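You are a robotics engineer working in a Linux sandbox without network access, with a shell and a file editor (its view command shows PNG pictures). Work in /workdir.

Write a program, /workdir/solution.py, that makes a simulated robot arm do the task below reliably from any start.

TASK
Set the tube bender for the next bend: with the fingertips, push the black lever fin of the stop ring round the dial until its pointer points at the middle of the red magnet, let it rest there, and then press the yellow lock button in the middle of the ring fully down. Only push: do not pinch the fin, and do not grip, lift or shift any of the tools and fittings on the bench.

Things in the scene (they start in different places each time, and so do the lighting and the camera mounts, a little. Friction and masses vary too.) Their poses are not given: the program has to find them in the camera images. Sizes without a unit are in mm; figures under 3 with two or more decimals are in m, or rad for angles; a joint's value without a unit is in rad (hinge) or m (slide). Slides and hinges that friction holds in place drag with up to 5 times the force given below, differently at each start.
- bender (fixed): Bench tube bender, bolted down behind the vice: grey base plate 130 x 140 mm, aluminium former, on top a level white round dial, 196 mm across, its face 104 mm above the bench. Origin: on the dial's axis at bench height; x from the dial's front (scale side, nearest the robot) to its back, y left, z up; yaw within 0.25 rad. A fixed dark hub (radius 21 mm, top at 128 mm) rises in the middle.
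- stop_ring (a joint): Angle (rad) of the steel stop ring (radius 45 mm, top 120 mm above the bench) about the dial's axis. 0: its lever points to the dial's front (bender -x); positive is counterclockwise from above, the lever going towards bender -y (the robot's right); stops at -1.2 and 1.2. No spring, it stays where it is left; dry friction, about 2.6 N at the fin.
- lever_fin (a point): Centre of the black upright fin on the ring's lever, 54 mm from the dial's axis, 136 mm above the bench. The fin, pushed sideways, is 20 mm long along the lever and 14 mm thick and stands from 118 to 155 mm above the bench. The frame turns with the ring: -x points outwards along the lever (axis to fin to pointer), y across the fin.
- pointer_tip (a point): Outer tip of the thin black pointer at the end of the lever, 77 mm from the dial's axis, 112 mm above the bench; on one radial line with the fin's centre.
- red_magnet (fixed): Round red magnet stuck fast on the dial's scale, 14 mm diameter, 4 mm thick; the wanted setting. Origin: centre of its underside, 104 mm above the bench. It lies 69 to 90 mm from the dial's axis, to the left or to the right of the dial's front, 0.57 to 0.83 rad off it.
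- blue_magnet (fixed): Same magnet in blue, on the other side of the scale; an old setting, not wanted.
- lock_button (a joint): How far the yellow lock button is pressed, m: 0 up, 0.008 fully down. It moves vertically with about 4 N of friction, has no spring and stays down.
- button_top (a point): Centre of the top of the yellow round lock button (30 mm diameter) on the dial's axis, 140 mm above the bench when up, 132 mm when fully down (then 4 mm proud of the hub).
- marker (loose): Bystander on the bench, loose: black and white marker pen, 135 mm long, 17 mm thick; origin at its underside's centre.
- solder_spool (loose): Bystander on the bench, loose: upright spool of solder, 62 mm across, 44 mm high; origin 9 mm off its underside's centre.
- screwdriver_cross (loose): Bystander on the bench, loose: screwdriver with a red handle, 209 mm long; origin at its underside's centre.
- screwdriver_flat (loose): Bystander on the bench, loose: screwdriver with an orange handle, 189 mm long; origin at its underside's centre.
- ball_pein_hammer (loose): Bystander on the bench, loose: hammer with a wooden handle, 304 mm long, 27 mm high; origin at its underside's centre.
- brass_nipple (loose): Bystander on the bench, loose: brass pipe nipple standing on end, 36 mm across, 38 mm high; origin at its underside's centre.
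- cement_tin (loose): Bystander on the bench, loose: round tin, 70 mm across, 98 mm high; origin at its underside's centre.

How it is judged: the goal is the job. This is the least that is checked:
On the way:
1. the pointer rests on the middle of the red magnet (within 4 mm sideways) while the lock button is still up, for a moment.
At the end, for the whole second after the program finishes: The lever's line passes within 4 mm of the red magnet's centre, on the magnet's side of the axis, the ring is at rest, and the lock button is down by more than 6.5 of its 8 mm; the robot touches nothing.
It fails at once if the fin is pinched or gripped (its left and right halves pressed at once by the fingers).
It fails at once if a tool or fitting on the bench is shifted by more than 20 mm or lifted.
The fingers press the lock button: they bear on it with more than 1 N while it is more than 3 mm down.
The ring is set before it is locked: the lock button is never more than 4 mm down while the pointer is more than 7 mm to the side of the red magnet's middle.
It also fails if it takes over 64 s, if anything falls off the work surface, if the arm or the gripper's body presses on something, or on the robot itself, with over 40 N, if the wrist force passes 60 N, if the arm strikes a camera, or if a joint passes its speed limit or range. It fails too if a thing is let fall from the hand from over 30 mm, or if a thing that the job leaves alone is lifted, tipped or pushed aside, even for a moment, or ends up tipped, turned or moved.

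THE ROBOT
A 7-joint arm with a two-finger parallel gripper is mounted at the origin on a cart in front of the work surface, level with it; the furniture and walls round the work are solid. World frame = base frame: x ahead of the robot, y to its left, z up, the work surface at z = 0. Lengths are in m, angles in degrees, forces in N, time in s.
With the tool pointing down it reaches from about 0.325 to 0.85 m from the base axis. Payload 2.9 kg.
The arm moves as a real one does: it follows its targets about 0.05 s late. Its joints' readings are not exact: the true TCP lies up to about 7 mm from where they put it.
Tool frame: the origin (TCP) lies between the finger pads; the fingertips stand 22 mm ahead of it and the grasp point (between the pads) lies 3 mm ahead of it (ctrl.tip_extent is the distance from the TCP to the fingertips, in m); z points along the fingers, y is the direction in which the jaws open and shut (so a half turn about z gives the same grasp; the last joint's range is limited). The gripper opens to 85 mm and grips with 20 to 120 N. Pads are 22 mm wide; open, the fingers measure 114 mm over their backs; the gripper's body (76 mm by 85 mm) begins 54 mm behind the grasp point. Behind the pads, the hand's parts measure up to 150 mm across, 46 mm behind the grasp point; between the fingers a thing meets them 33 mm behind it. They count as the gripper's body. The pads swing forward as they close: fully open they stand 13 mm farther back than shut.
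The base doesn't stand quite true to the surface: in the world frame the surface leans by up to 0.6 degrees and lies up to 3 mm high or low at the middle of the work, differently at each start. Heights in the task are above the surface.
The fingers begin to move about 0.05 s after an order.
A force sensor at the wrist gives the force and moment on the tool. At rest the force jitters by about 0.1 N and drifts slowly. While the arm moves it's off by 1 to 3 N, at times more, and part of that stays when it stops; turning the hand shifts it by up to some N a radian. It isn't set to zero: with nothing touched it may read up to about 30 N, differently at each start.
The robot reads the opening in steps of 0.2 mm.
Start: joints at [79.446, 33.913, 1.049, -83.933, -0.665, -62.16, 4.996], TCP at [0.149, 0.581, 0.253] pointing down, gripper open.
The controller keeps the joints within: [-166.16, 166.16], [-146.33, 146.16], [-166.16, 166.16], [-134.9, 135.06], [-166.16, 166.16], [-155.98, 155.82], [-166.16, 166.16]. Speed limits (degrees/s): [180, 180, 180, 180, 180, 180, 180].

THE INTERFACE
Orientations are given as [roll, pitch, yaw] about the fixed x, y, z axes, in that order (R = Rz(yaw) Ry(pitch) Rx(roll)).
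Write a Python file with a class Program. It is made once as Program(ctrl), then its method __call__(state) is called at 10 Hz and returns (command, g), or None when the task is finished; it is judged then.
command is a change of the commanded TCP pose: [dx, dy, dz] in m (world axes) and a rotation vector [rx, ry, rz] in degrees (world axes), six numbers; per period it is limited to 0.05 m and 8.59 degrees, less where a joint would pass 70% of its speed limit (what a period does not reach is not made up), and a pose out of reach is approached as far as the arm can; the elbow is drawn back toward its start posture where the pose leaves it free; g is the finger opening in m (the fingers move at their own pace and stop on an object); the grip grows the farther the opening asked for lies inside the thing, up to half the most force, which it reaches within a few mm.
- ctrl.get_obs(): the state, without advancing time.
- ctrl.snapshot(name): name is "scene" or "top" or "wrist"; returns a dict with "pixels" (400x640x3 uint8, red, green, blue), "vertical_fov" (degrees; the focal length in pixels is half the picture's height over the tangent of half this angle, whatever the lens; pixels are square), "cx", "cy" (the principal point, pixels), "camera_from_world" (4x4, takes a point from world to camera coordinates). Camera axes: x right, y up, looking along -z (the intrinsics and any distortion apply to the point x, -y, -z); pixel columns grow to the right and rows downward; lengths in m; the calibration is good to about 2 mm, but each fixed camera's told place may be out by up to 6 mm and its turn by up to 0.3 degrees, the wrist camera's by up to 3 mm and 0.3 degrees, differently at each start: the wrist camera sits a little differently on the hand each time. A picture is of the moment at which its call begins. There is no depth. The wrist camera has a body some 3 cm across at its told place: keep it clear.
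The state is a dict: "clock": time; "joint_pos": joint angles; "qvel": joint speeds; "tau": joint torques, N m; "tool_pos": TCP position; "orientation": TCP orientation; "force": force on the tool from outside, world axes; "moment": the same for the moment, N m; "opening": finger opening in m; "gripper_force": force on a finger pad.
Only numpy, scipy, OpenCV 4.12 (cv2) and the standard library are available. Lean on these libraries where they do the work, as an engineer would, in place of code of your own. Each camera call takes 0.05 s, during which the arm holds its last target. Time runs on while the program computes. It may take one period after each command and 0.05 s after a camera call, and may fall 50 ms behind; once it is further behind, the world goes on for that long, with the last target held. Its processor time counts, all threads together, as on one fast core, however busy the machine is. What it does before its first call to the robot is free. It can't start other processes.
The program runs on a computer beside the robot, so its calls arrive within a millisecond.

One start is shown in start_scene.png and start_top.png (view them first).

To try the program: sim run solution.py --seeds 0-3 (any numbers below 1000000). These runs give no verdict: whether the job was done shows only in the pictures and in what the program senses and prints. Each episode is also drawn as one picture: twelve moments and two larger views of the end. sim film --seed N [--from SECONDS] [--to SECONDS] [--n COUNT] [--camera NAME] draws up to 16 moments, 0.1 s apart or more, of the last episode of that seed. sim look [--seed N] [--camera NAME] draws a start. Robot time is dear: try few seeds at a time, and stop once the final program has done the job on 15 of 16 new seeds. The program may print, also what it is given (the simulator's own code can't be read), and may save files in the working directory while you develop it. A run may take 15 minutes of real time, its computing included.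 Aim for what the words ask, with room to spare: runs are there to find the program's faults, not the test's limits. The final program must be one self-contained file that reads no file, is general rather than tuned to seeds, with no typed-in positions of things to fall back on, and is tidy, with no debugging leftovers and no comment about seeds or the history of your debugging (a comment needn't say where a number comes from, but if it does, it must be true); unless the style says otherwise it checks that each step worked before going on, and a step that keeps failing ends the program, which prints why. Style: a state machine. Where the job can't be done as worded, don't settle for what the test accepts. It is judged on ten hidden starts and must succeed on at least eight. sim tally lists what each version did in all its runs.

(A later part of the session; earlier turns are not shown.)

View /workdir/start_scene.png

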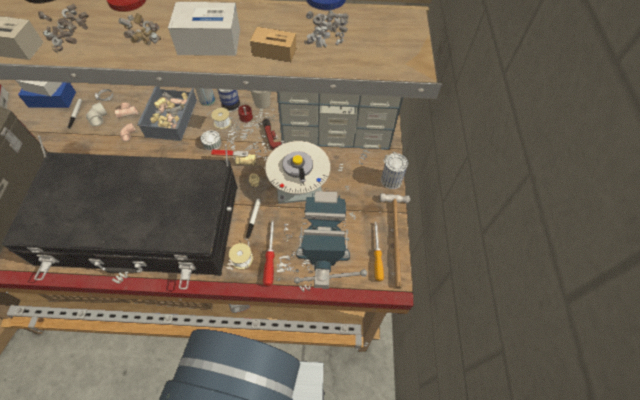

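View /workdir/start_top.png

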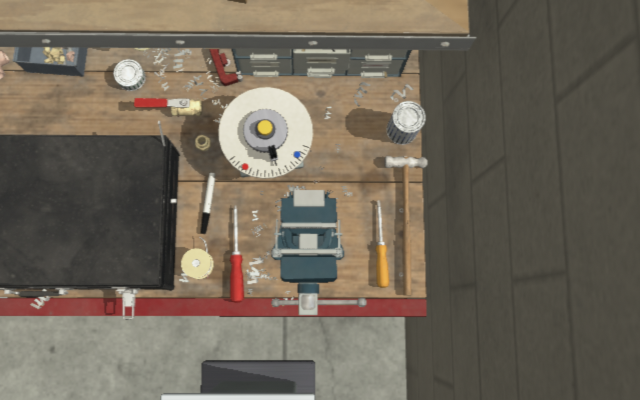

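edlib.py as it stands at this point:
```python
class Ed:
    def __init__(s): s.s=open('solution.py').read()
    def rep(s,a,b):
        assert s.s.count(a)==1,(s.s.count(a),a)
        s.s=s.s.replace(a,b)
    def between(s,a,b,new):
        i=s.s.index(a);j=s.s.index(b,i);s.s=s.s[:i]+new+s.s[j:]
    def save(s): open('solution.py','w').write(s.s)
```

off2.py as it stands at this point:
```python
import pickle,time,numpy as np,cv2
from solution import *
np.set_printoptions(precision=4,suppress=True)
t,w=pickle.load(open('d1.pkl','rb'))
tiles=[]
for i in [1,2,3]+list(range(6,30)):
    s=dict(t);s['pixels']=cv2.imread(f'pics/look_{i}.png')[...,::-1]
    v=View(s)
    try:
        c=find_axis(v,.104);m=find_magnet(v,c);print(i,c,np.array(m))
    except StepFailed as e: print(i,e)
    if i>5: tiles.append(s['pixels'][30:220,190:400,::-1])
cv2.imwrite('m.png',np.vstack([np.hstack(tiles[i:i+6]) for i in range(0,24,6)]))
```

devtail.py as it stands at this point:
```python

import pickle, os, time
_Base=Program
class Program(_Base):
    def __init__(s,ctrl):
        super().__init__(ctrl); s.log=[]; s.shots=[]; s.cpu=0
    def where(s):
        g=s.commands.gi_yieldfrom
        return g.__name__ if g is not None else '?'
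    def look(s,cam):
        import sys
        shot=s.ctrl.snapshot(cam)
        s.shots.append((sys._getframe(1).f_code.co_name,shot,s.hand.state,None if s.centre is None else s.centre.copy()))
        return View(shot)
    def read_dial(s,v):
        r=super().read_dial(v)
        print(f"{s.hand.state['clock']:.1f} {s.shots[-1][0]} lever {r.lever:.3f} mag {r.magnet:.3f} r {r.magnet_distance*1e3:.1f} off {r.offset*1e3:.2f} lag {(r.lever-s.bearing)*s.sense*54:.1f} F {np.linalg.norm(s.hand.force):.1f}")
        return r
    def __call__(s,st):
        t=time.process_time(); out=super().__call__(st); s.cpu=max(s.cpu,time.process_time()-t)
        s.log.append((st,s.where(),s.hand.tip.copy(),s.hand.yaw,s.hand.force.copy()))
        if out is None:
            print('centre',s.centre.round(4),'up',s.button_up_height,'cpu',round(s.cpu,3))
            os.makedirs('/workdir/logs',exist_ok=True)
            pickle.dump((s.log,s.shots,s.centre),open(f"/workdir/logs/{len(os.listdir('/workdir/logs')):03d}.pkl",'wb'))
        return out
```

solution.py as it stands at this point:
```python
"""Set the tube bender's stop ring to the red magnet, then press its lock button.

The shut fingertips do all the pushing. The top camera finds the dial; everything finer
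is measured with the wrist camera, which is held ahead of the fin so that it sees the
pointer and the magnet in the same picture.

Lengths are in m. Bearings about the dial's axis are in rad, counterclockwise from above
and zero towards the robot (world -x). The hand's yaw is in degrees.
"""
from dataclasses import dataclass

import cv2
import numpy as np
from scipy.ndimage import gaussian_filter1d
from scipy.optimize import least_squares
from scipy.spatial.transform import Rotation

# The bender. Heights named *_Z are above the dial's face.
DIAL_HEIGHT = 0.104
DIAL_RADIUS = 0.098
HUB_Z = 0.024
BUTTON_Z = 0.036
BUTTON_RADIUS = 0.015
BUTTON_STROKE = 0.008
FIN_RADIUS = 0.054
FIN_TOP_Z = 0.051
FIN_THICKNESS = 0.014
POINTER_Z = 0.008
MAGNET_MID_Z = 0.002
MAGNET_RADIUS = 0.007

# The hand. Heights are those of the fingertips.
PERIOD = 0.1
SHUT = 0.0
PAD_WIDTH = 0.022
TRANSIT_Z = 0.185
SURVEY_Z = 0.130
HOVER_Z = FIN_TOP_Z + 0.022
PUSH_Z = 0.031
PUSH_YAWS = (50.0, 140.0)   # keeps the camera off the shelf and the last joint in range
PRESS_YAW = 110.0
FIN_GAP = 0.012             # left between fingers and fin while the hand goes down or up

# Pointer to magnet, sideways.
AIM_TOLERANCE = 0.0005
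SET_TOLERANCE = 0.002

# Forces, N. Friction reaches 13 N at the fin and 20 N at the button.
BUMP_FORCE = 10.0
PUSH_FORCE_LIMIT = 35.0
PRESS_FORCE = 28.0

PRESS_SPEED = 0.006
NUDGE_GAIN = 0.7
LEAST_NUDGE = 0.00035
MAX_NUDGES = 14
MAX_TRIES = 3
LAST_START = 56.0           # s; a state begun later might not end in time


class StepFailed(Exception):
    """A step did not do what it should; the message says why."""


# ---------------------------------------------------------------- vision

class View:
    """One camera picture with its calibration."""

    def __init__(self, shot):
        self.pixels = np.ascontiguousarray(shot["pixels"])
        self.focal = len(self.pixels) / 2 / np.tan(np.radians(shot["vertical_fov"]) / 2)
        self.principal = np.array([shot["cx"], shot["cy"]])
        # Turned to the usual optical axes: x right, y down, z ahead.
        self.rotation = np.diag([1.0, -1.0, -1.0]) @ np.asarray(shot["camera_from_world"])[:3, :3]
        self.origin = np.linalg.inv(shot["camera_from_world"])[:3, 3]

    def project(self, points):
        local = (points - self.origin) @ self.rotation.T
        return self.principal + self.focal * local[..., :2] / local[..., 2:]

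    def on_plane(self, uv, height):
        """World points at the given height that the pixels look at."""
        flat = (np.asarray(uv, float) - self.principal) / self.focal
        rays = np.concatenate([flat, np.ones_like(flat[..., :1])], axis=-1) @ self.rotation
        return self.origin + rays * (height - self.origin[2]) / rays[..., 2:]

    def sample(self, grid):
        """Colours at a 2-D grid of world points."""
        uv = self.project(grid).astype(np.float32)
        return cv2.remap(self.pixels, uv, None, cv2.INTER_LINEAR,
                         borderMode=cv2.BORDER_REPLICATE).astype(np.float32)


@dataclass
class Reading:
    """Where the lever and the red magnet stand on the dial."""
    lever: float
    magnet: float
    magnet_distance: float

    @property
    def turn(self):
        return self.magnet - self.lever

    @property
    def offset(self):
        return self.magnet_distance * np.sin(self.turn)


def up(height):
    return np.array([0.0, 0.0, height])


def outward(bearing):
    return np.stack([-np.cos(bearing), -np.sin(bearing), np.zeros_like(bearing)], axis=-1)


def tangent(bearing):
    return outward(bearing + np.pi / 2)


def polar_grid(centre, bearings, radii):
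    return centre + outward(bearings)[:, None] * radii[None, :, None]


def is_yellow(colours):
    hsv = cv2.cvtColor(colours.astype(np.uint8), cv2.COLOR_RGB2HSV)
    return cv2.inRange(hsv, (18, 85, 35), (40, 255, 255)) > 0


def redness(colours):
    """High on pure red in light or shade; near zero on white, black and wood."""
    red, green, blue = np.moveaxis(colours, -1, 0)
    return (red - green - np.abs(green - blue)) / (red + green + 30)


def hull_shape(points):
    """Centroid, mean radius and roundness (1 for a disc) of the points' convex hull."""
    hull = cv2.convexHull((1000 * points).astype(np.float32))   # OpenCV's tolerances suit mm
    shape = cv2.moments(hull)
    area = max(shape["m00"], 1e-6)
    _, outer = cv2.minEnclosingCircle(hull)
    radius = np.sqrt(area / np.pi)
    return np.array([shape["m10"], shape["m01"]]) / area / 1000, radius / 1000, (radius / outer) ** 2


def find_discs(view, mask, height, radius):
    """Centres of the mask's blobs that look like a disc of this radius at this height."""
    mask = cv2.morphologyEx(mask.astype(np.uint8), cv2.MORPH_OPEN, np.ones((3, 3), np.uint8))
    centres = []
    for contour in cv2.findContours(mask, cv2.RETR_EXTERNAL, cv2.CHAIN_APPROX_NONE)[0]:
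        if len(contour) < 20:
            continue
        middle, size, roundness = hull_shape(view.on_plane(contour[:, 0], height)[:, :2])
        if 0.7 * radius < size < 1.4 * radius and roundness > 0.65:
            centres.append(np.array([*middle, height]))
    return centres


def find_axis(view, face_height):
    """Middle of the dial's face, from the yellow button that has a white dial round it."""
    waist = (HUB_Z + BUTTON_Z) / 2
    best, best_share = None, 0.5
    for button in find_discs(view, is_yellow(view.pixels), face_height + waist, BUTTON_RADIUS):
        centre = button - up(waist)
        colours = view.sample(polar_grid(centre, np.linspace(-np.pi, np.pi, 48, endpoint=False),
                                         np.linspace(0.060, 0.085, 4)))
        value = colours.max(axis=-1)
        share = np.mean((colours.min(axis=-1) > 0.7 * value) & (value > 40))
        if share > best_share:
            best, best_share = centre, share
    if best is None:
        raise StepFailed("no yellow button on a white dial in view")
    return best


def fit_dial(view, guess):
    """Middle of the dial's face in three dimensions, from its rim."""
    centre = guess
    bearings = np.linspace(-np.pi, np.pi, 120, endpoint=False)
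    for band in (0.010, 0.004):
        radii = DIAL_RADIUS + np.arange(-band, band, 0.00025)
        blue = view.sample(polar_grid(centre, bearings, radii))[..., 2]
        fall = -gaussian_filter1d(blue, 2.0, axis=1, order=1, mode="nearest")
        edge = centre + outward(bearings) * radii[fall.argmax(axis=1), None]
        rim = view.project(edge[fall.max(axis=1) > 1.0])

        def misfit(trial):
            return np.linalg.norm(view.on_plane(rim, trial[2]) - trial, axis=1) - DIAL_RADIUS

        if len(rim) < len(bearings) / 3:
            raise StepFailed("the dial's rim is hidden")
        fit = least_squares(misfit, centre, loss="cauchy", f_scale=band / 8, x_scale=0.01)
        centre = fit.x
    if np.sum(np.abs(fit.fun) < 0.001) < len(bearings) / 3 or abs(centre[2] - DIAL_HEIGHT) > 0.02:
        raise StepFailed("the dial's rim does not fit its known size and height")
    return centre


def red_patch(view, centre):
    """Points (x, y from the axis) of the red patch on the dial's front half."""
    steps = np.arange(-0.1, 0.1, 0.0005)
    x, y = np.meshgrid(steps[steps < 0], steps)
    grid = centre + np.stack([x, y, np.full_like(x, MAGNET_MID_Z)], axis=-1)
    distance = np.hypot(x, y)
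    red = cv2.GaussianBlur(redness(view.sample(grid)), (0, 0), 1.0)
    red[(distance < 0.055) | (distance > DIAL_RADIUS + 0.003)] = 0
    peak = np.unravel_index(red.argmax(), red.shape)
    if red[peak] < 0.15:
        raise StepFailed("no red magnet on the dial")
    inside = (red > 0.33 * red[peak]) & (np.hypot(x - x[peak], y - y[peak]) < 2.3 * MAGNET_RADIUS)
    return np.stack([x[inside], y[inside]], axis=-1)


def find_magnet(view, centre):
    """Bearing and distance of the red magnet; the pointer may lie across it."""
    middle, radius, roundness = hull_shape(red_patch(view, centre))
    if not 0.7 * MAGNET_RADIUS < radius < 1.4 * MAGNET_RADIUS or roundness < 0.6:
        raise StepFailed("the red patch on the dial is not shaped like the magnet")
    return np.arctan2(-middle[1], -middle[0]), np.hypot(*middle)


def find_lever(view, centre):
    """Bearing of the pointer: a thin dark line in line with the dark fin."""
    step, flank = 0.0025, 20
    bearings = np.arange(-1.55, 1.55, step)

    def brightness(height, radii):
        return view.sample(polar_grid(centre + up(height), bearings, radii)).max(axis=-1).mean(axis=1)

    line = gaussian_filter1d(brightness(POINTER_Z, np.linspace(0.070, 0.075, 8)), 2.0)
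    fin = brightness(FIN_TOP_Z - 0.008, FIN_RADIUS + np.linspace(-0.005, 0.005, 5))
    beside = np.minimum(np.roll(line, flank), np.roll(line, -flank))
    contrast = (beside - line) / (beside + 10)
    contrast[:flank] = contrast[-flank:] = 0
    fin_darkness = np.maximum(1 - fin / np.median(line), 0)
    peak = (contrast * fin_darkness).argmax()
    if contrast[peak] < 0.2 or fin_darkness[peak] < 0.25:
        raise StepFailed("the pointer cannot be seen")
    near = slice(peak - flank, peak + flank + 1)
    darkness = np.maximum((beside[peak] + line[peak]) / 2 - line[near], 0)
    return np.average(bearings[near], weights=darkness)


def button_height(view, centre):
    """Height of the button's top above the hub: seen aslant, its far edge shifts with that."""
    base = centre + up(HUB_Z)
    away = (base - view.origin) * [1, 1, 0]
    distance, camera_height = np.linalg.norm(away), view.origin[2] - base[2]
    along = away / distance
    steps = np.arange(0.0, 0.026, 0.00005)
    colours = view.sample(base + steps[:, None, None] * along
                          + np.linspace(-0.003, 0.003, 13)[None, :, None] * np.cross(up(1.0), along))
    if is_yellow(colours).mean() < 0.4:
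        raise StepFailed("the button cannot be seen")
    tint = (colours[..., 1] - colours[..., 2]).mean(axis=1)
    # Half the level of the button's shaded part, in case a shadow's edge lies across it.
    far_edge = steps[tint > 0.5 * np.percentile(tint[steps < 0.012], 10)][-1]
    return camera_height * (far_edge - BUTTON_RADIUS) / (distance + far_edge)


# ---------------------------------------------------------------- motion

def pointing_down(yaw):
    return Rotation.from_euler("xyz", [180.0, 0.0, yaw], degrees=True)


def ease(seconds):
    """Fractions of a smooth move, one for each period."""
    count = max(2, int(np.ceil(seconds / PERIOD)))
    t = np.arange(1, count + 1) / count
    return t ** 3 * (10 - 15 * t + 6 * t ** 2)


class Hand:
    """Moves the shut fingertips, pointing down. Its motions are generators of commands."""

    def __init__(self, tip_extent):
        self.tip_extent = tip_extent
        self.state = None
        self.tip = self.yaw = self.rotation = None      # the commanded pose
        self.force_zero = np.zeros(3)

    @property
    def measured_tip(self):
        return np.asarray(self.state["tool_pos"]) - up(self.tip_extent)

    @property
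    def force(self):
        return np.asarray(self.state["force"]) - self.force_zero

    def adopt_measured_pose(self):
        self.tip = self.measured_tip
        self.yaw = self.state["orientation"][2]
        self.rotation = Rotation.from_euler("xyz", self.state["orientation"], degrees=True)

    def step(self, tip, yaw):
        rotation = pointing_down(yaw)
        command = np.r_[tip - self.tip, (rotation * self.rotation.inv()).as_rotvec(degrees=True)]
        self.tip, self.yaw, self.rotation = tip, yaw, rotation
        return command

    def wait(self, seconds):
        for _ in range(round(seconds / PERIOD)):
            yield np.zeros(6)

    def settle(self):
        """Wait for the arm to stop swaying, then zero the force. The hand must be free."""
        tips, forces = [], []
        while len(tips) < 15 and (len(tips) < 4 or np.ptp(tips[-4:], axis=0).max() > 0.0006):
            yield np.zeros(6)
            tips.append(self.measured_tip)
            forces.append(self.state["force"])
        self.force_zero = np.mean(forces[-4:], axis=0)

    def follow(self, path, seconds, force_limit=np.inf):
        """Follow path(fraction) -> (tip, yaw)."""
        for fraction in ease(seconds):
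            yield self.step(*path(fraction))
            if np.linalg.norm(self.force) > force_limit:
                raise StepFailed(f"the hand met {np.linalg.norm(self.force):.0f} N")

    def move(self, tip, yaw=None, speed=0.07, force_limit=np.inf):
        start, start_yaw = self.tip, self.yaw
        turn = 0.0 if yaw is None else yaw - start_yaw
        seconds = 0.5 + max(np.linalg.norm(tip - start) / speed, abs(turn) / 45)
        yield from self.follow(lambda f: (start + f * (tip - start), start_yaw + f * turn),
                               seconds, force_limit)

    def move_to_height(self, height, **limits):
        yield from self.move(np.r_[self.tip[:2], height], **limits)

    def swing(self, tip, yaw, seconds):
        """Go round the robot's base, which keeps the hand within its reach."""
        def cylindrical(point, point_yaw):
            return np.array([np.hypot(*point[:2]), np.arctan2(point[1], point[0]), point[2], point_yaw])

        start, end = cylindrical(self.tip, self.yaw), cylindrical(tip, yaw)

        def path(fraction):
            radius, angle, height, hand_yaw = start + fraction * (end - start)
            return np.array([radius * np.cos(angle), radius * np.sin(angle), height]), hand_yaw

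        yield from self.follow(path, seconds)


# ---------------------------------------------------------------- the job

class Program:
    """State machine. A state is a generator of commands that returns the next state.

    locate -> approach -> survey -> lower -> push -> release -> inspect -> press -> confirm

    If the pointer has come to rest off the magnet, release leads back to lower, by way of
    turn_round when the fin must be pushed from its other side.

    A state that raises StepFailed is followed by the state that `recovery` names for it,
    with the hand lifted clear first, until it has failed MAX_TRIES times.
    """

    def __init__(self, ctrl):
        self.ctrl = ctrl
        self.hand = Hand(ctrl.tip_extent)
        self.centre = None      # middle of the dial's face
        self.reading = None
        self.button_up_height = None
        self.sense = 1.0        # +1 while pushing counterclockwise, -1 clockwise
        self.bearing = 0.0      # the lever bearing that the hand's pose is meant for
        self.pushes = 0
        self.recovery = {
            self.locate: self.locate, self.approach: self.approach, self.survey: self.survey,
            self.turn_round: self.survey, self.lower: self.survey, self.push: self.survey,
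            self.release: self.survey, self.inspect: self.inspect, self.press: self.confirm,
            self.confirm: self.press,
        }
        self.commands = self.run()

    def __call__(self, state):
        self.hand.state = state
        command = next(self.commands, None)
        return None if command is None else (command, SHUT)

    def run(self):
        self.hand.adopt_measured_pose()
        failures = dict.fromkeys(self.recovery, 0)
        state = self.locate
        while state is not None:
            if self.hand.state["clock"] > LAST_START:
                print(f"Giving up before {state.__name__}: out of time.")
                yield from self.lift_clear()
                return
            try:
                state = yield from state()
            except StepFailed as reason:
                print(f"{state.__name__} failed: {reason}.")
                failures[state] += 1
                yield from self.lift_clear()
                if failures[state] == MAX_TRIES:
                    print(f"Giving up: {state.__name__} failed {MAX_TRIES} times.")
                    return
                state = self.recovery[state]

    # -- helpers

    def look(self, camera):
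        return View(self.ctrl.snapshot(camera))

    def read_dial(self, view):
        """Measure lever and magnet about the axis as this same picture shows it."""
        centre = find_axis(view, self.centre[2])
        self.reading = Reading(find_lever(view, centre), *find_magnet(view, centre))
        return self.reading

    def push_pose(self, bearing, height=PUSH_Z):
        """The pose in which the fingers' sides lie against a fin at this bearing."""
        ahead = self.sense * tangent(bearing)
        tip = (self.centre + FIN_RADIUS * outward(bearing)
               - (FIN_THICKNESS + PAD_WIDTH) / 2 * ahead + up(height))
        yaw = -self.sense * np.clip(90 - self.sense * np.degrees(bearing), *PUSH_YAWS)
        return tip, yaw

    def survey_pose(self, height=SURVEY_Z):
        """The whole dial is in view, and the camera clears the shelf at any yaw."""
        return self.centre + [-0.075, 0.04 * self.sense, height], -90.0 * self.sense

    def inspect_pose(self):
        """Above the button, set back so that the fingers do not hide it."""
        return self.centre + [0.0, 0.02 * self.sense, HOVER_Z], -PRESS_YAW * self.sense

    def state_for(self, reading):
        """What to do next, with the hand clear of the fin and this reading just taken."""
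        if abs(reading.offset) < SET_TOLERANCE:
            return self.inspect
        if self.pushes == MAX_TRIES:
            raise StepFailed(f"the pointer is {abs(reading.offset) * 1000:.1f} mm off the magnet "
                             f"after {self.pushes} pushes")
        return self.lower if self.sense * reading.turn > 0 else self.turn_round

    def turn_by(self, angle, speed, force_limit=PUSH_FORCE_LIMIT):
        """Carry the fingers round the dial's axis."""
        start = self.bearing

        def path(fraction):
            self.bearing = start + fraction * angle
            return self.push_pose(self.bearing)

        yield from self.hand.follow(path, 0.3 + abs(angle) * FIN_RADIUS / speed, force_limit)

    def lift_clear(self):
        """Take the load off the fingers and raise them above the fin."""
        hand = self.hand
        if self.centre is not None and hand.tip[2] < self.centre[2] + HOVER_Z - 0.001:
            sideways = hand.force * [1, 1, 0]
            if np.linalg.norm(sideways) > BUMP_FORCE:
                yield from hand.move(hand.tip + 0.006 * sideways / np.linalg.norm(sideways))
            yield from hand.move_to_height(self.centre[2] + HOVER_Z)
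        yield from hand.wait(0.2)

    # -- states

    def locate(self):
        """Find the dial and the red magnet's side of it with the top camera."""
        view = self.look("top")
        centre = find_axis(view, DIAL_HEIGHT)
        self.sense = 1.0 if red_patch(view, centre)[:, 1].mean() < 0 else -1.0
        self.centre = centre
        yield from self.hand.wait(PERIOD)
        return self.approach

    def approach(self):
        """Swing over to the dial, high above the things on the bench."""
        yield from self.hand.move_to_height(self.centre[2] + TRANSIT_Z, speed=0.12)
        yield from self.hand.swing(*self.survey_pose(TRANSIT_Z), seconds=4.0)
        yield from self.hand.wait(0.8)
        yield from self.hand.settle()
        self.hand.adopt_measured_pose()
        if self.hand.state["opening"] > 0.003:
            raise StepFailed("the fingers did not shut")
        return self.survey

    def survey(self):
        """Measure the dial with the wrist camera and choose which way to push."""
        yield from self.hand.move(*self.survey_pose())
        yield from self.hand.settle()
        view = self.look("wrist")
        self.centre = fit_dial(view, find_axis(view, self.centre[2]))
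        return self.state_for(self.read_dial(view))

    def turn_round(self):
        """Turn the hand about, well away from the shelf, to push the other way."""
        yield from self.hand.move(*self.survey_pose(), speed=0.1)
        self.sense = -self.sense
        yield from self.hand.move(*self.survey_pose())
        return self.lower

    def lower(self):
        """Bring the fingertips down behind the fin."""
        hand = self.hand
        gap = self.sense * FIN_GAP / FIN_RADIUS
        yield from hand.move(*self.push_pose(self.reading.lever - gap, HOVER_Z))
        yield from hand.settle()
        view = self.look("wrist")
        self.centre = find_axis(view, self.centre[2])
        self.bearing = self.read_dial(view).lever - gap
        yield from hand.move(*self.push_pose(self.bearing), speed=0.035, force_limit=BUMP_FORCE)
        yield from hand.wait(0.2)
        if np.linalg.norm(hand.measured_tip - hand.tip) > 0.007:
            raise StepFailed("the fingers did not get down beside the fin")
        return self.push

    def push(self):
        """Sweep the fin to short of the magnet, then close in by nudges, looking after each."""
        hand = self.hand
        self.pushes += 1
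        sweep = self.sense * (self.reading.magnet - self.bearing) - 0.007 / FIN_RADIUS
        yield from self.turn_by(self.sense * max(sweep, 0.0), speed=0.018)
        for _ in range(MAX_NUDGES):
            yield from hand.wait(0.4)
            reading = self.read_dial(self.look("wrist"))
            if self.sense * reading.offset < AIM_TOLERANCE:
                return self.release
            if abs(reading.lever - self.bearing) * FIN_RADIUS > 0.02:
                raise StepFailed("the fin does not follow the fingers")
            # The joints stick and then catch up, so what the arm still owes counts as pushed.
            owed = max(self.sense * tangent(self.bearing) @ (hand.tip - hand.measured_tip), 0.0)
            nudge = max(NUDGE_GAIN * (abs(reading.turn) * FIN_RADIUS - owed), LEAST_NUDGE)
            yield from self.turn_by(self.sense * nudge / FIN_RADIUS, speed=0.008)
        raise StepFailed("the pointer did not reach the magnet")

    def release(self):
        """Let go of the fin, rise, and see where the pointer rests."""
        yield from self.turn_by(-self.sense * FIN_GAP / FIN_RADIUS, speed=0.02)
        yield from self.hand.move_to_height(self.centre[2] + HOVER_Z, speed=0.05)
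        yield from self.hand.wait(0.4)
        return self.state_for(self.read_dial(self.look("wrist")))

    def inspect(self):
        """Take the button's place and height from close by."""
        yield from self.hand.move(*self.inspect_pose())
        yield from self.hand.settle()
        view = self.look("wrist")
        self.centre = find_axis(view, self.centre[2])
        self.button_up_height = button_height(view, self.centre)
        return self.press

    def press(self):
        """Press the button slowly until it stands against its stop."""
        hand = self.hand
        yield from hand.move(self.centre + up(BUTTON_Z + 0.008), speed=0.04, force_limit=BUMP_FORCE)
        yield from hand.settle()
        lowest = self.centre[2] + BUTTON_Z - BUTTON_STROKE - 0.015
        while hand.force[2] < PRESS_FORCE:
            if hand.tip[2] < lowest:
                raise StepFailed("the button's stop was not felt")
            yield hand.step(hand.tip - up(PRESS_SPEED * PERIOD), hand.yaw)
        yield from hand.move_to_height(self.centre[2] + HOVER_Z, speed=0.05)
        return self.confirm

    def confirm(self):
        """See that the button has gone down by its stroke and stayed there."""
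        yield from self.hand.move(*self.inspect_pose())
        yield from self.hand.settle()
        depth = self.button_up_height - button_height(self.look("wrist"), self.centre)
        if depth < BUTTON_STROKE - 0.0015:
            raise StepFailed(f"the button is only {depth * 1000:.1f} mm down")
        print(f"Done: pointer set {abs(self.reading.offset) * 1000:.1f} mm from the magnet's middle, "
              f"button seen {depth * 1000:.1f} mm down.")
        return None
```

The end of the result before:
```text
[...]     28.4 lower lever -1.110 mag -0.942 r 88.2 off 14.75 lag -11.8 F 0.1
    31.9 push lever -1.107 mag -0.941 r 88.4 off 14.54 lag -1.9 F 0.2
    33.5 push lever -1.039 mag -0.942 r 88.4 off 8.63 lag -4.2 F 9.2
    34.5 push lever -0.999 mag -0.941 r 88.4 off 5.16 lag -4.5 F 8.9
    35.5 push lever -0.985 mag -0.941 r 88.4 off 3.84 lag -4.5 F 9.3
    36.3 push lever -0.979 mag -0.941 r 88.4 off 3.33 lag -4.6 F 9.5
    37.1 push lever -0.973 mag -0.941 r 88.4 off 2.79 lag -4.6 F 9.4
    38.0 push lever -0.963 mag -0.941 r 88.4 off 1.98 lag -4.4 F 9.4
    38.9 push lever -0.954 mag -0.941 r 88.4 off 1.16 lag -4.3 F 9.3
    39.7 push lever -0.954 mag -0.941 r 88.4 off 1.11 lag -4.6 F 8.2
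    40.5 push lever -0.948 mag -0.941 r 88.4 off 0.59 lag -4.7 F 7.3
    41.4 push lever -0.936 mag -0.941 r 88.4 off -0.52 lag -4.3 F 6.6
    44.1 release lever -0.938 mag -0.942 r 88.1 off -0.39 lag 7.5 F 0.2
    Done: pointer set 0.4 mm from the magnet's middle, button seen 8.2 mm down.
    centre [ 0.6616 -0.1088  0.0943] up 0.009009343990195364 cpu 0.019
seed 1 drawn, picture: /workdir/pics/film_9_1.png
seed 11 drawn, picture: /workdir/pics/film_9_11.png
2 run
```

```bash
cd /workdir; cat > dbg.py <<'E'
import pickle,sys,glob,numpy as np,cv2
from solution import *
tiles=[]
for f in sorted(glob.glob('logs/*')):
    log,shots,c=pickle.load(open(f,'rb'));row=[]
    for name,sh,st,cen in shots:
        if name not in('survey','lower','push','release'):continue
        view=View(sh);centre=find_axis(view,c[2])
        step, flank = 0.0025, 20
        bearings = np.arange(-1.55, 1.55, step)
        br=lambda h,r:view.sample(polar_grid(centre + up(h), bearings, r)).max(axis=-1).mean(axis=1)
        line = gaussian_filter1d(br(POINTER_Z, np.linspace(0.070, 0.075, 8)), 2.0)
        fin = br(FIN_TOP_Z - 0.008, FIN_RADIUS + np.linspace(-0.005, 0.005, 5))
        beside = np.minimum(np.roll(line, flank), np.roll(line, -flank))
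        contrast = (beside - line) / (beside + 10);contrast[:flank] = contrast[-flank:] = 0
        fd = np.maximum(1 - fin / np.median(line), 0);sc=contrast*fd;p=sc.argmax();s2=sc.copy();s2[max(0,p-25):p+25]=0
        row.append(f'{contrast[p]:.2f}/{fd[p]:.2f}/{s2.max():.2f}')
        if contrast[p]<.3 or fd[p]<.35: tiles.append(view.pixels[...,::-1]);print(f,name,bearings[p],np.median(line),line[p],fin[p])
    print(f,*row)
if tiles:cv2.imwrite('m.png',np.vstack(tiles[:3]))
E
python3 dbg.py
```

View /workdir/m.png

```text
logs/000.pkl 0.74/0.87/0.02 0.78/0.86/0.02 0.79/0.87/0.29 0.78/0.86/0.30 0.77/0.86/0.29 0.78/0.87/0.41
logs/001.pkl 0.71/0.90/0.00 0.82/0.88/0.28 0.84/0.84/0.32 0.84/0.86/0.27 0.83/0.85/0.32 0.84/0.84/0.29 0.82/0.84/0.30 0.81/0.89/0.32
logs/002.pkl 0.46/0.69/0.02 0.50/0.67/0.08 0.50/0.63/0.19 0.51/0.63/0.20 0.51/0.64/0.16 0.52/0.62/0.19 0.52/0.63/0.19 0.52/0.63/0.19 0.52/0.62/0.16 0.43/0.71/0.08
logs/003.pkl push -0.9250000000000134 30.308767 20.143457 20.2
logs/003.pkl 0.58/0.92/0.02 0.76/0.87/0.24 0.78/0.71/0.14 0.78/0.39/0.03 0.78/0.40/0.03 0.75/0.40/0.03 0.77/0.33/0.04 0.78/0.36/0.03 0.78/0.38/0.03 0.74/0.39/0.02 0.77/0.90/0.36
logs/004.pkl 0.68/0.63/0.01 0.79/0.85/0.40 0.80/0.81/0.36 0.80/0.83/0.36 0.78/0.85/0.37 0.81/0.84/0.38 0.79/0.83/0.36 0.75/0.75/0.33
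logs/005.pkl push -0.23000000000002818 21.15762 11.741842 13.6
logs/005.pkl 0.50/0.65/0.02 0.61/0.71/0.27 0.08/0.36/0.02 0.46/0.65/0.00 0.58/0.65/0.12 0.68/0.75/0.01 0.67/0.76/0.07 0.68/0.75/0.12 0.67/0.75/0.16 0.67/0.76/0.20 0.67/0.74/0.21 0.67/0.74/0.28 0.60/0.64/0.00
logs/006.pkl 0.58/0.92/0.02 0.76/0.87/0.24 0.74/0.39/0.18 0.77/0.91/0.37 0.61/0.84/0.26 0.80/0.89/0.16 0.82/0.90/0.15 0.82/0.90/0.21 0.82/0.90/0.15 0.82/0.89/0.21 0.82/0.90/0.21 0.82/0.89/0.14 0.81/0.90/0.23 0.82/0.89/0.22 0.82/0.89/0.22 0.82/0.90/0.14 0.81/0.91/0.15
```

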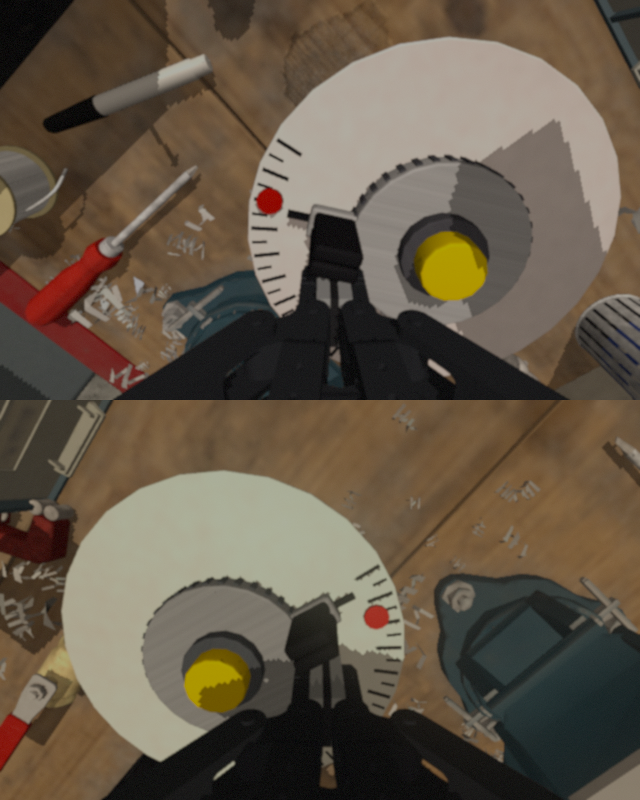

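```bash
cd /workdir; cat > ed.py <<'E'
from edlib import Ed
e=Ed()
e.rep('''def find_lever(view, centre):
    """Bearing of the pointer: a thin dark line in line with the dark fin."""
''','''def find_lever(view, centre, expected=None):
    """Bearing of the pointer: a thin dark line in line with the dark fin.

    An expected bearing narrows the search, which keeps the dark hand out of it.
    """
''')
e.rep("bearings = np.arange(-1.55, 1.55, step)","bearings = np.arange(-1.55, 1.55, step) if expected is None else expected + np.arange(-0.35, 0.35, step)")
e.rep("np.median(line), 0)","np.percentile(line, 90), 0)")
e.rep("def read_dial(self, view):","def read_dial(self, view, expected_lever=None):")
e.rep("Reading(find_lever(view, centre),","Reading(find_lever(view, centre, expected_lever),")
e.rep("self.read_dial(view).lever - gap","self.read_dial(view, self.reading.lever).lever - gap")
e.rep('reading = self.read_dial(self.look("wrist"))','reading = self.read_dial(self.look("wrist"), self.bearing)')
e.rep('self.state_for(self.read_dial(self.look("wrist")))','self.state_for(self.read_dial(self.look("wrist"), self.reading.lever))')
e.rep("* FIN_RADIUS > 0.02:","* FIN_RADIUS > FIN_GAP:")
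e.save()
E
python3 ed.py; sed -i 's/def read_dial(s,v):/def read_dial(s,v,e=None):/; s/super().read_dial(v)/super().read_dial(v,e)/' devtail.py
cat > dbg.py <<'E'
import pickle,sys,glob,numpy as np,cv2
from solution import *
for f in sorted(glob.glob('logs/*'))[int(sys.argv[1]):]:
    log,shots,c=pickle.load(open(f,'rb'));row=[];prev=None
    for name,sh,st,cen in shots:
        if name not in('survey','lower','push','release'):continue
        view=View(sh);centre=find_axis(view,c[2])
        ex=None if name=='survey' else prev
        if name=='push':
            d=st['tool_pos']-centre; a=np.arctan2(-d[1],-d[0]); ex=a-np.sign(st['orientation'][2])*.32
        prev=find_lever(view,centre,ex)
        step, flank = 0.0025, 20
        bearings = np.arange(-1.55, 1.55, step) if ex is None else ex+np.arange(-.35,.35,step)
        br=lambda h,r:view.sample(polar_grid(centre + up(h), bearings, r)).max(axis=-1).mean(axis=1)
        line = gaussian_filter1d(br(POINTER_Z, np.linspace(0.070, 0.075, 8)), 2.0)
        fin = br(FIN_TOP_Z - 0.008, FIN_RADIUS + np.linspace(-0.005, 0.005, 5))
        beside = np.minimum(np.roll(line, flank), np.roll(line, -flank))
        contrast = (beside - line) / (beside + 10);contrast[:flank] = contrast[-flank:] = 0
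        fd = np.maximum(1 - fin / np.percentile(line,90), 0);sc=contrast*fd;p=sc.argmax();s2=sc.copy();s2[max(0,p-25):p+25]=0
        _,r,ro=hull_shape(red_patch(view,centre))
        row.append((contrast[p],fd[p],-s2.max()/sc[p],r*1e3,-r*1e3,ro))
    print(f,'worst contrast,fin,-runnerup,rmin,-rmax,round',np.min(row,0).round(2))
E
python3 dbg.py 0; cat solution.py devtail.py > dev.py; sim run dev.py --seeds 100-105 | grep -v -e ' push lever' -e drawn
```

```text
logs/000.pkl worst contrast,fin,-runnerup,rmin,-rmax,round [ 0.74  0.87 -0.06  6.35 -6.63  0.87]
logs/001.pkl worst contrast,fin,-runnerup,rmin,-rmax,round [ 0.71  0.88 -0.05  6.39 -6.69  0.82]
logs/002.pkl worst contrast,fin,-runnerup,rmin,-rmax,round [ 0.43  0.69 -0.05  6.45 -6.94  0.86]
logs/003.pkl worst contrast,fin,-runnerup,rmin,-rmax,round [ 0.58  0.88 -0.09  6.35 -6.79  0.84]
logs/004.pkl worst contrast,fin,-runnerup,rmin,-rmax,round [ 0.68  0.63 -0.05  6.41 -6.68  0.89]
logs/005.pkl worst contrast,fin,-runnerup,rmin,-rmax,round [ 0.46  0.65 -0.31  6.52 -6.92  0.85]
logs/006.pkl worst contrast,fin,-runnerup,rmin,-rmax,round [ 0.58  0.85 -0.5   6.35 -6.79  0.84]
seed 100: ran (38.2 s)
  peaks (forces smoothed over 0.04 s; joint_speed as a share of its limit): {'wrist_N': 32.25, 'joint_speed': 0.31}
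  printed:
    8.6 survey lever -0.191 mag -0.992 r 76.7 off -55.05 lag 10.3 F 0.1
    10.6 lower lever -0.190 mag -0.993 r 76.9 off -55.28 lag 10.3 F 0.2
    25.6 release lever -1.001 mag -0.995 r 77.1 off 0.51 lag 10.0 F 1.3
    Done: pointer set 0.5 mm from the magnet's middle, button seen 7.8 mm down.
    centre [ 0.6807 -0.1006  0.0954] up 0.008807692333212007 cpu 0.029
seed 101: ran (36.05 s)
  peaks (forces smoothed over 0.04 s; joint_speed as a share of its limit): {'wrist_N': 35.0, 'joint_speed': 0.32}
  printed:
    8.8 survey lever -0.156 mag 0.840 r 78.4 off 65.77 lag -8.4 F 0.1
    11.6 lower lever -0.152 mag 0.841 r 78.4 off 65.68 lag -8.2 F 0.1
    22.6 release lever 0.837 mag 0.841 r 78.2 off 0.33 lag 14.3 F 2.6
    Done: pointer set 0.3 mm from the magnet's middle, button seen 7.7 mm down.
    centre [ 0.6817 -0.1324  0.0975] up 0.008309261665036776 cpu 0.028
seed 102: ran (34.85 s)
  peaks (forces smoothed over 0.04 s; joint_speed as a share of its limit): {'wrist_N': 35.09, 'joint_speed': 0.3}
  printed:
    8.8 survey lever -0.084 mag 0.687 r 78.0 off 54.29 lag -4.5 F 0.1
    11.6 lower lever -0.085 mag 0.688 r 77.9 off 54.42 lag -4.6 F 0.1
    21.8 release lever 0.691 mag 0.691 r 78.0 off -0.06 lag 14.6 F 0.5
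    Done: pointer set 0.1 mm from the magnet's middle, button seen 7.4 mm down.
    centre [ 0.6629 -0.1003  0.0933] up 0.010275645185202886 cpu 0.024
seed 103: ran (34.9 s)
  peaks (forces smoothed over 0.04 s; joint_speed as a share of its limit): {'wrist_N': 35.35, 'joint_speed': 0.28}
  printed:
    8.4 survey lever 0.378 mag -0.500 r 72.8 off -56.00 lag -20.4 F 0.1
    11.1 lower lever 0.379 mag -0.501 r 72.9 off -56.19 lag -20.4 F 0.2
    22.8 release lever -0.511 mag -0.502 r 72.9 off 0.64 lag 13.1 F 1.3
    Done: pointer set 0.6 mm from the magnet's middle, button seen 7.5 mm down.
    centre [ 0.6673 -0.159   0.0948] up 0.008412889913804764 cpu 0.03
seed 104: ran (38.9 s)
  peaks (forces smoothed over 0.04 s; joint_speed as a share of its limit): {'wrist_N': 35.73, 'joint_speed': 0.31}
  printed:
    8.6 survey lever -0.043 mag -0.900 r 84.3 off -63.74 lag 2.3 F 0.2
    10.7 lower lever -0.043 mag -0.902 r 84.5 off -63.95 lag 2.3 F 0.2
    25.9 release lever -0.898 mag -0.903 r 84.6 off -0.36 lag 9.4 F 0.9
    Done: pointer set 0.4 mm from the magnet's middle, button seen 7.5 mm down.
    centre [ 0.6798 -0.0853  0.0966] up 0.009241725717674577 cpu 0.019
seed 105: ran (37.25 s)
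  peaks (forces smoothed over 0.04 s; joint_speed as a share of its limit): {'wrist_N': 34.86, 'joint_speed': 0.3}
  printed:
    8.9 survey lever -0.094 mag 0.742 r 81.8 off 60.68 lag -5.1 F 0.1
    11.6 lower lever -0.092 mag 0.745 r 81.7 off 60.68 lag -5.0 F 0.1
    24.0 release lever 0.745 mag 0.743 r 81.6 off -0.15 lag 11.6 F 1.9
    Done: pointer set 0.1 mm from the magnet's middle, button seen 8.1 mm down.
    centre [ 0.6736 -0.0332  0.1004] up 0.008425749901167788 cpu 0.019
6 run
```

```bash
cd /workdir; sim run dev.py --seeds 12,13 | grep -v drawn; python3 dbg.py 7
cat > audit.py <<'E'
import pickle,sys,glob,numpy as np,cv2
from solution import *
tiles=[]
for f in sorted(glob.glob('logs/*'))[int(sys.argv[1]):]:
    log,shots,c=pickle.load(open(f,'rb'))
    P=np.array([[(st['tool_pos'][2]-.022-c[2])*1e3,F[2]] for st,w,t,y,F in log if w=='press'])
    P=P[:P[:,1].argmax()+1];k=np.argmax(P[:,1]>2.5)
    mx=lambda *ws:max(np.linalg.norm(F) for st,w,t,y,F in log if w in ws)
    raw=np.array([st['force'] for st,*_ in log]);jump=np.r_[0,np.linalg.norm(np.diff(raw,axis=0),axis=1)]
    free=max(j for j,(st,w,*_) in zip(jump,log) if w in('approach','survey','lower','inspect','confirm'))
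    zmin=min(st['tool_pos'][2]-.022-c[2] for st,w,*_ in log if w in('lower','push','release'))
    camx=max(View(s[1]).origin[0] for s in shots[1:])
    print(f[5:8],f"T {log[-1][0]['clock']:.0f} looks {sum(s[0]=='push' for s in shots)} Flower {mx('lower'):.1f} Fpush {mx('push'):.1f} freejump {free:.1f} zmin {zmin*1e3:.0f} camx {camx:.3f} cx {c[0]:.3f}| contact {P[k,0]:.1f} travel {P[k,0]-P[-1,0]:.1f} plateau {np.median(P[k:,1]):.1f} open {max(st['opening'] for st,w,*_ in log if w in('push','press'))*1e3:.1f}")
    for s in ([s for s in shots if s[0]=='push'][-1],shots[-1]):
        v=View(s[1]);u=v.project(c+up(.02)+.045*outward(np.float64(find_magnet(v,c)[0])))
        tiles.append(cv2.resize(cv2.getRectSubPix(v.pixels,(200,160),tuple(map(float,u)))[...,::-1],None,fx=1.5,fy=1.5,interpolation=cv2.INTER_CUBIC))
while len(tiles)%4:tiles.append(tiles[0]*0)
cv2.imwrite('m.png',np.vstack([np.hstack(tiles[i:i+4]) for i in range(0,len(tiles),4)]))
E
python3 audit.py 7
```

View /workdir/m.png

```text
seed 12: ran (35.85 s)
  peaks (forces smoothed over 0.04 s; joint_speed as a share of its limit): {'wrist_N': 36.29, 'joint_speed': 0.26}
  printed:
    8.9 survey lever -0.258 mag 0.535 r 73.1 off 52.04 lag -13.9 F 0.1
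    11.7 lower lever -0.258 mag 0.534 r 73.1 off 51.99 lag -13.9 F 0.2
    17.1 push lever 0.428 mag 0.534 r 72.7 off 7.76 lag 1.3 F 10.0
    18.4 push lever 0.506 mag 0.552 r 73.2 off 3.42 lag 2.0 F 9.2
    19.4 push lever 0.544 mag 0.536 r 73.2 off -0.57 lag 2.4 F 9.8
    22.2 release lever 0.544 mag 0.535 r 72.9 off -0.59 lag 14.4 F 0.7
    Done: pointer set 0.6 mm from the magnet's middle, button seen 7.8 mm down.
    centre [ 0.6648 -0.0411  0.1014] up 0.008064000736968314 cpu 0.018
seed 13: ran (35.45 s)
  peaks (forces smoothed over 0.04 s; joint_speed as a share of its limit): {'wrist_N': 37.19, 'joint_speed': 0.28}
  printed:
    8.9 survey lever -0.143 mag 0.554 r 72.3 off 46.36 lag -7.7 F 0.3
    11.6 lower lever -0.142 mag 0.554 r 72.3 off 46.37 lag -7.7 F 0.2
    16.8 push lever 0.421 mag 0.553 r 72.2 off 9.47 lag -0.2 F 8.0
    18.2 push lever 0.526 mag 0.578 r 73.2 off 3.78 lag 0.5 F 6.8
    19.2 push lever 0.573 mag 0.552 r 73.2 off -1.54 lag 1.1 F 7.5
    22.0 release lever 0.573 mag 0.553 r 72.5 off -1.41 lag 13.1 F 1.1
    Done: pointer set 1.4 mm from the magnet's middle, button seen 7.8 mm down.
    centre [ 0.6803 -0.055   0.0981] up 0.008528124881293848 cpu 0.019
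2 run
logs/007.pkl worst contrast,fin,-runnerup,rmin,-rmax,round [ 0.71  0.82 -0.12  6.46 -6.78  0.83]
logs/008.pkl worst contrast,fin,-runnerup,rmin,-rmax,round [ 0.52  0.7  -0.23  5.78 -6.67  0.72]
logs/009.pkl worst contrast,fin,-runnerup,rmin,-rmax,round [ 0.72  0.83 -0.06  6.39 -6.67  0.82]
logs/010.pkl worst contrast,fin,-runnerup,rmin,-rmax,round [ 0.4   0.72 -0.03  6.44 -6.72  0.84]
logs/011.pkl worst contrast,fin,-runnerup,rmin,-rmax,round [ 0.49  0.63 -0.01  6.62 -7.12  0.92]
logs/012.pkl worst contrast,fin,-runnerup,rmin,-rmax,round [ 0.7   0.87 -0.01  6.53 -6.83  0.87]
logs/013.pkl worst contrast,fin,-runnerup,rmin,-rmax,round [ 0.71  0.84 -0.29  5.78 -6.67  0.76]
logs/014.pkl worst contrast,fin,-runnerup,rmin,-rmax,round [ 0.56  0.72 -0.33  5.42 -6.85  0.68]
007 T 34 looks 3 Flower 1.4 Fpush 10.4 freejump 4.4 zmin 27 camx 0.663 cx 0.663| contact 39.7 travel 8.2 plateau 11.8 open 0.0
008 T 34 looks 4 Flower 2.2 Fpush 8.8 freejump 4.2 zmin 26 camx 0.647 cx 0.667| contact 37.6 travel 8.2 plateau 8.5 open 0.0
009 T 35 looks 3 Flower 2.5 Fpush 11.7 freejump 4.7 zmin 27 camx 0.690 cx 0.682| contact 35.9 travel 8.2 plateau 10.8 open 0.0
010 T 37 looks 8 Flower 1.3 Fpush 17.5 freejump 4.0 zmin 24 camx 0.687 cx 0.681| contact 37.6 travel 8.2 plateau 12.1 open 0.0
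011 T 38 looks 8 Flower 1.9 Fpush 13.8 freejump 3.3 zmin 24 camx 0.683 cx 0.680| contact 36.8 travel 8.3 plateau 8.9 open 0.0
012 T 36 looks 5 Flower 1.6 Fpush 7.1 freejump 3.7 zmin 27 camx 0.681 cx 0.674| contact 36.3 travel 8.2 plateau 11.1 open 0.0
013 T 34 looks 3 Flower 1.6 Fpush 12.0 freejump 3.7 zmin 27 camx 0.652 cx 0.665| contact 34.6 travel 8.3 plateau 9.0 open 0.0
014 T 34 looks 3 Flower 1.5 Fpush 9.0 freejump 5.6 zmin 26 camx 0.675 cx 0.680| contact 36.1 travel 8.3 plateau 10.2 open 0.0
```

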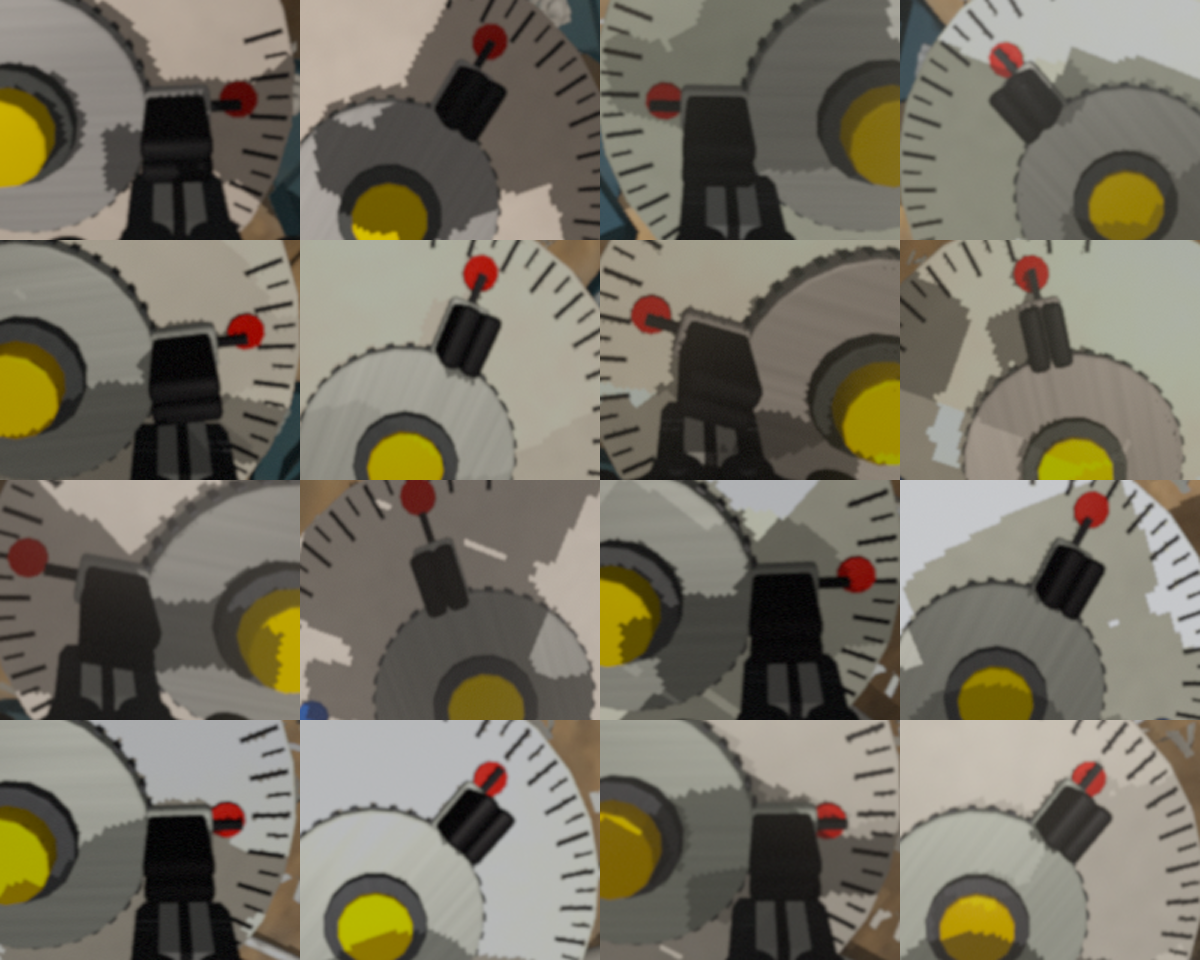

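```bash
cd /workdir; cat > ed.py <<'E'
from edlib import Ed
e=Ed()
e.between('def hull_shape','def find_axis','''def find_discs(view, mask, height, radius):
    """Centres of the mask's blobs that look like a disc of this radius at this height."""
    mask = cv2.morphologyEx(mask.astype(np.uint8), cv2.MORPH_OPEN, np.ones((3, 3), np.uint8))
    centres = []
    for contour in cv2.findContours(mask, cv2.RETR_EXTERNAL, cv2.CHAIN_APPROX_NONE)[0]:
        if len(contour) < 20:
            continue
        outline = convex_hull(view.on_plane(contour[:, 0], height)[:, :2])
        shape = cv2.moments(outline.astype(np.float32))
        if 0.7 * radius < np.sqrt(shape["m00"] / np.pi) < 1.4 * radius:
            middle = np.array([shape["m10"], shape["m01"]]) / shape["m00"]
            if shape["m00"] > 0.6 * np.pi * np.linalg.norm(outline - middle, axis=1).max() ** 2:
                centres.append(np.array([*middle, height]))
    return centres


''')
e.rep('def find_discs','''def convex_hull(points):
    return points[cv2.convexHull(points.astype(np.float32), returnPoints=False).ravel()]


def find_discs''')
e.between('def find_magnet','        raise StepFailed("the red patch','''def find_magnet(view, centre):
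    """Bearing and distance of the red magnet.

    The lever may hide part of it, so a circle of its size is fitted to what shows of its edge.
    """
    edge = convex_hull(red_patch(view, centre))
    middle = edge.mean(axis=0)
    for scale in (0.001, 0.0003):
        fit = least_squares(lambda trial: np.linalg.norm(edge - trial, axis=1) - MAGNET_RADIUS,
                            middle, loss="cauchy", f_scale=scale, x_scale=0.001, gtol=None)
        middle = fit.x
    if np.sum(np.abs(fit.fun) < 0.0008) < max(6, len(edge) / 3):
''')
e.save()
E
cp solution.py old.py; python3 ed.py
cat > mag.py <<'E'
import pickle,sys,glob,time,numpy as np,cv2
import solution as S, old as O
np.set_printoptions(precision=1,suppress=True,linewidth=190)
rp=S.red_patch
for f in sorted(glob.glob('logs/*'))[int(sys.argv[1]):]:
    log,shots,c=pickle.load(open(f,'rb'));rows=[];T=0
    for name,sh,st,cen in shots:
        if name not in('survey','lower','push','release'):continue
        v=S.View(sh);ce=S.find_axis(v,c[2]);assert np.abs(ce-O.find_axis(v,c[2])).max()<2e-5
        S.red_patch=rp;t=time.time();b,r=S.find_magnet(v,ce);T=max(T,time.time()-t)
        def cut(v,c):
            p=rp(v,c);return p[np.hypot(*p.T)>r-.0015]
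        S.red_patch=cut
        try:b2=S.find_magnet(v,ce)[0]
        except S.StepFailed:b2=np.nan
        rows.append(np.array([O.find_magnet(v,ce)[0],b,b2])*r*1e3)
    rows=np.array(rows);rows-=rows[1,1]
    print(f[5:8],'max dev old/new/cut',np.abs(rows).max(0),f'{T*1e3:.0f}ms',rows[:,1])
E
python3 mag.py 0; python3 off2.py | grep -c the
```

```text
000 max dev old/new/cut [0.9 0.8 0.8] 14ms [-0.5  0.  -0.3 -0.7 -0.8 -0.5]
001 max dev old/new/cut [0.3 0.4 0.2] 14ms [ 0.   0.   0.1  0.  -0.  -0.   0.2 -0.4]
002 max dev old/new/cut [0.8 0.4 0.4] 9ms [-0.1  0.  -0.  -0.1 -0.3 -0.4 -0.4 -0.4 -0.3  0.1]
003 max dev old/new/cut [1.3 1.  1. ] 10ms [ 0.8  0.  -0.8 -1.  -0.9 -0.8 -1.  -0.8 -0.8 -0.9 -0.5]
004 max dev old/new/cut [0.9 0.9 0.8] 10ms [0.3 0.  0.9 0.7 0.7 0.8 0.7 0.4]
005 max dev old/new/cut [0.7 0.7 0.8] 11ms [ 0.7  0.  -0.1  0.6  0.   0.5  0.6  0.5  0.6  0.5  0.6  0.5  0.2]
006 max dev old/new/cut [1.3 0.8 1. ] 10ms [ 0.8  0.  -0.7 -0.3  0.6  0.5  0.4  0.6  0.6  0.5  0.6  0.6  0.7  0.5  0.5  0.5  0.5]
007 max dev old/new/cut [0.3 0.5 0.2] 8ms [ 0.1  0.   0.2  0.1 -0.1  0.5]
008 max dev old/new/cut [1.9 0.4 0.6] 12ms [-0.4  0.  -0.4 -0.3 -0.3 -0.4  0.1]
009 max dev old/new/cut [0.6 0.9 0.9] 9ms [-0.4  0.  -0.4 -0.  -0.2 -0.9]
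010 max dev old/new/cut [1.8 1.4 1.4] 10ms [ 0.7  0.  -1.4 -1.3 -1.2 -1.3 -1.3 -1.3 -1.3 -1.4 -0.1]
011 max dev old/new/cut [1.  1.  0.9] 9ms [-0.1  0.  -0.9 -1.  -0.8 -0.9 -0.8 -0.6 -0.9 -0.9 -0.3]
012 max dev old/new/cut [0.2 0.3 0.3] 10ms [ 0.1  0.  -0.2 -0.2 -0.3 -0.1  0.  -0.2]
013 max dev old/new/cut [0.9 0.7 1.2] 11ms [ 0.4  0.  -0.3 -0.7 -0.6 -0.6]
014 max dev old/new/cut [1.6 0.3 0.3] 10ms [-0.1  0.  -0.2 -0.2 -0.2 -0.3]
0
```

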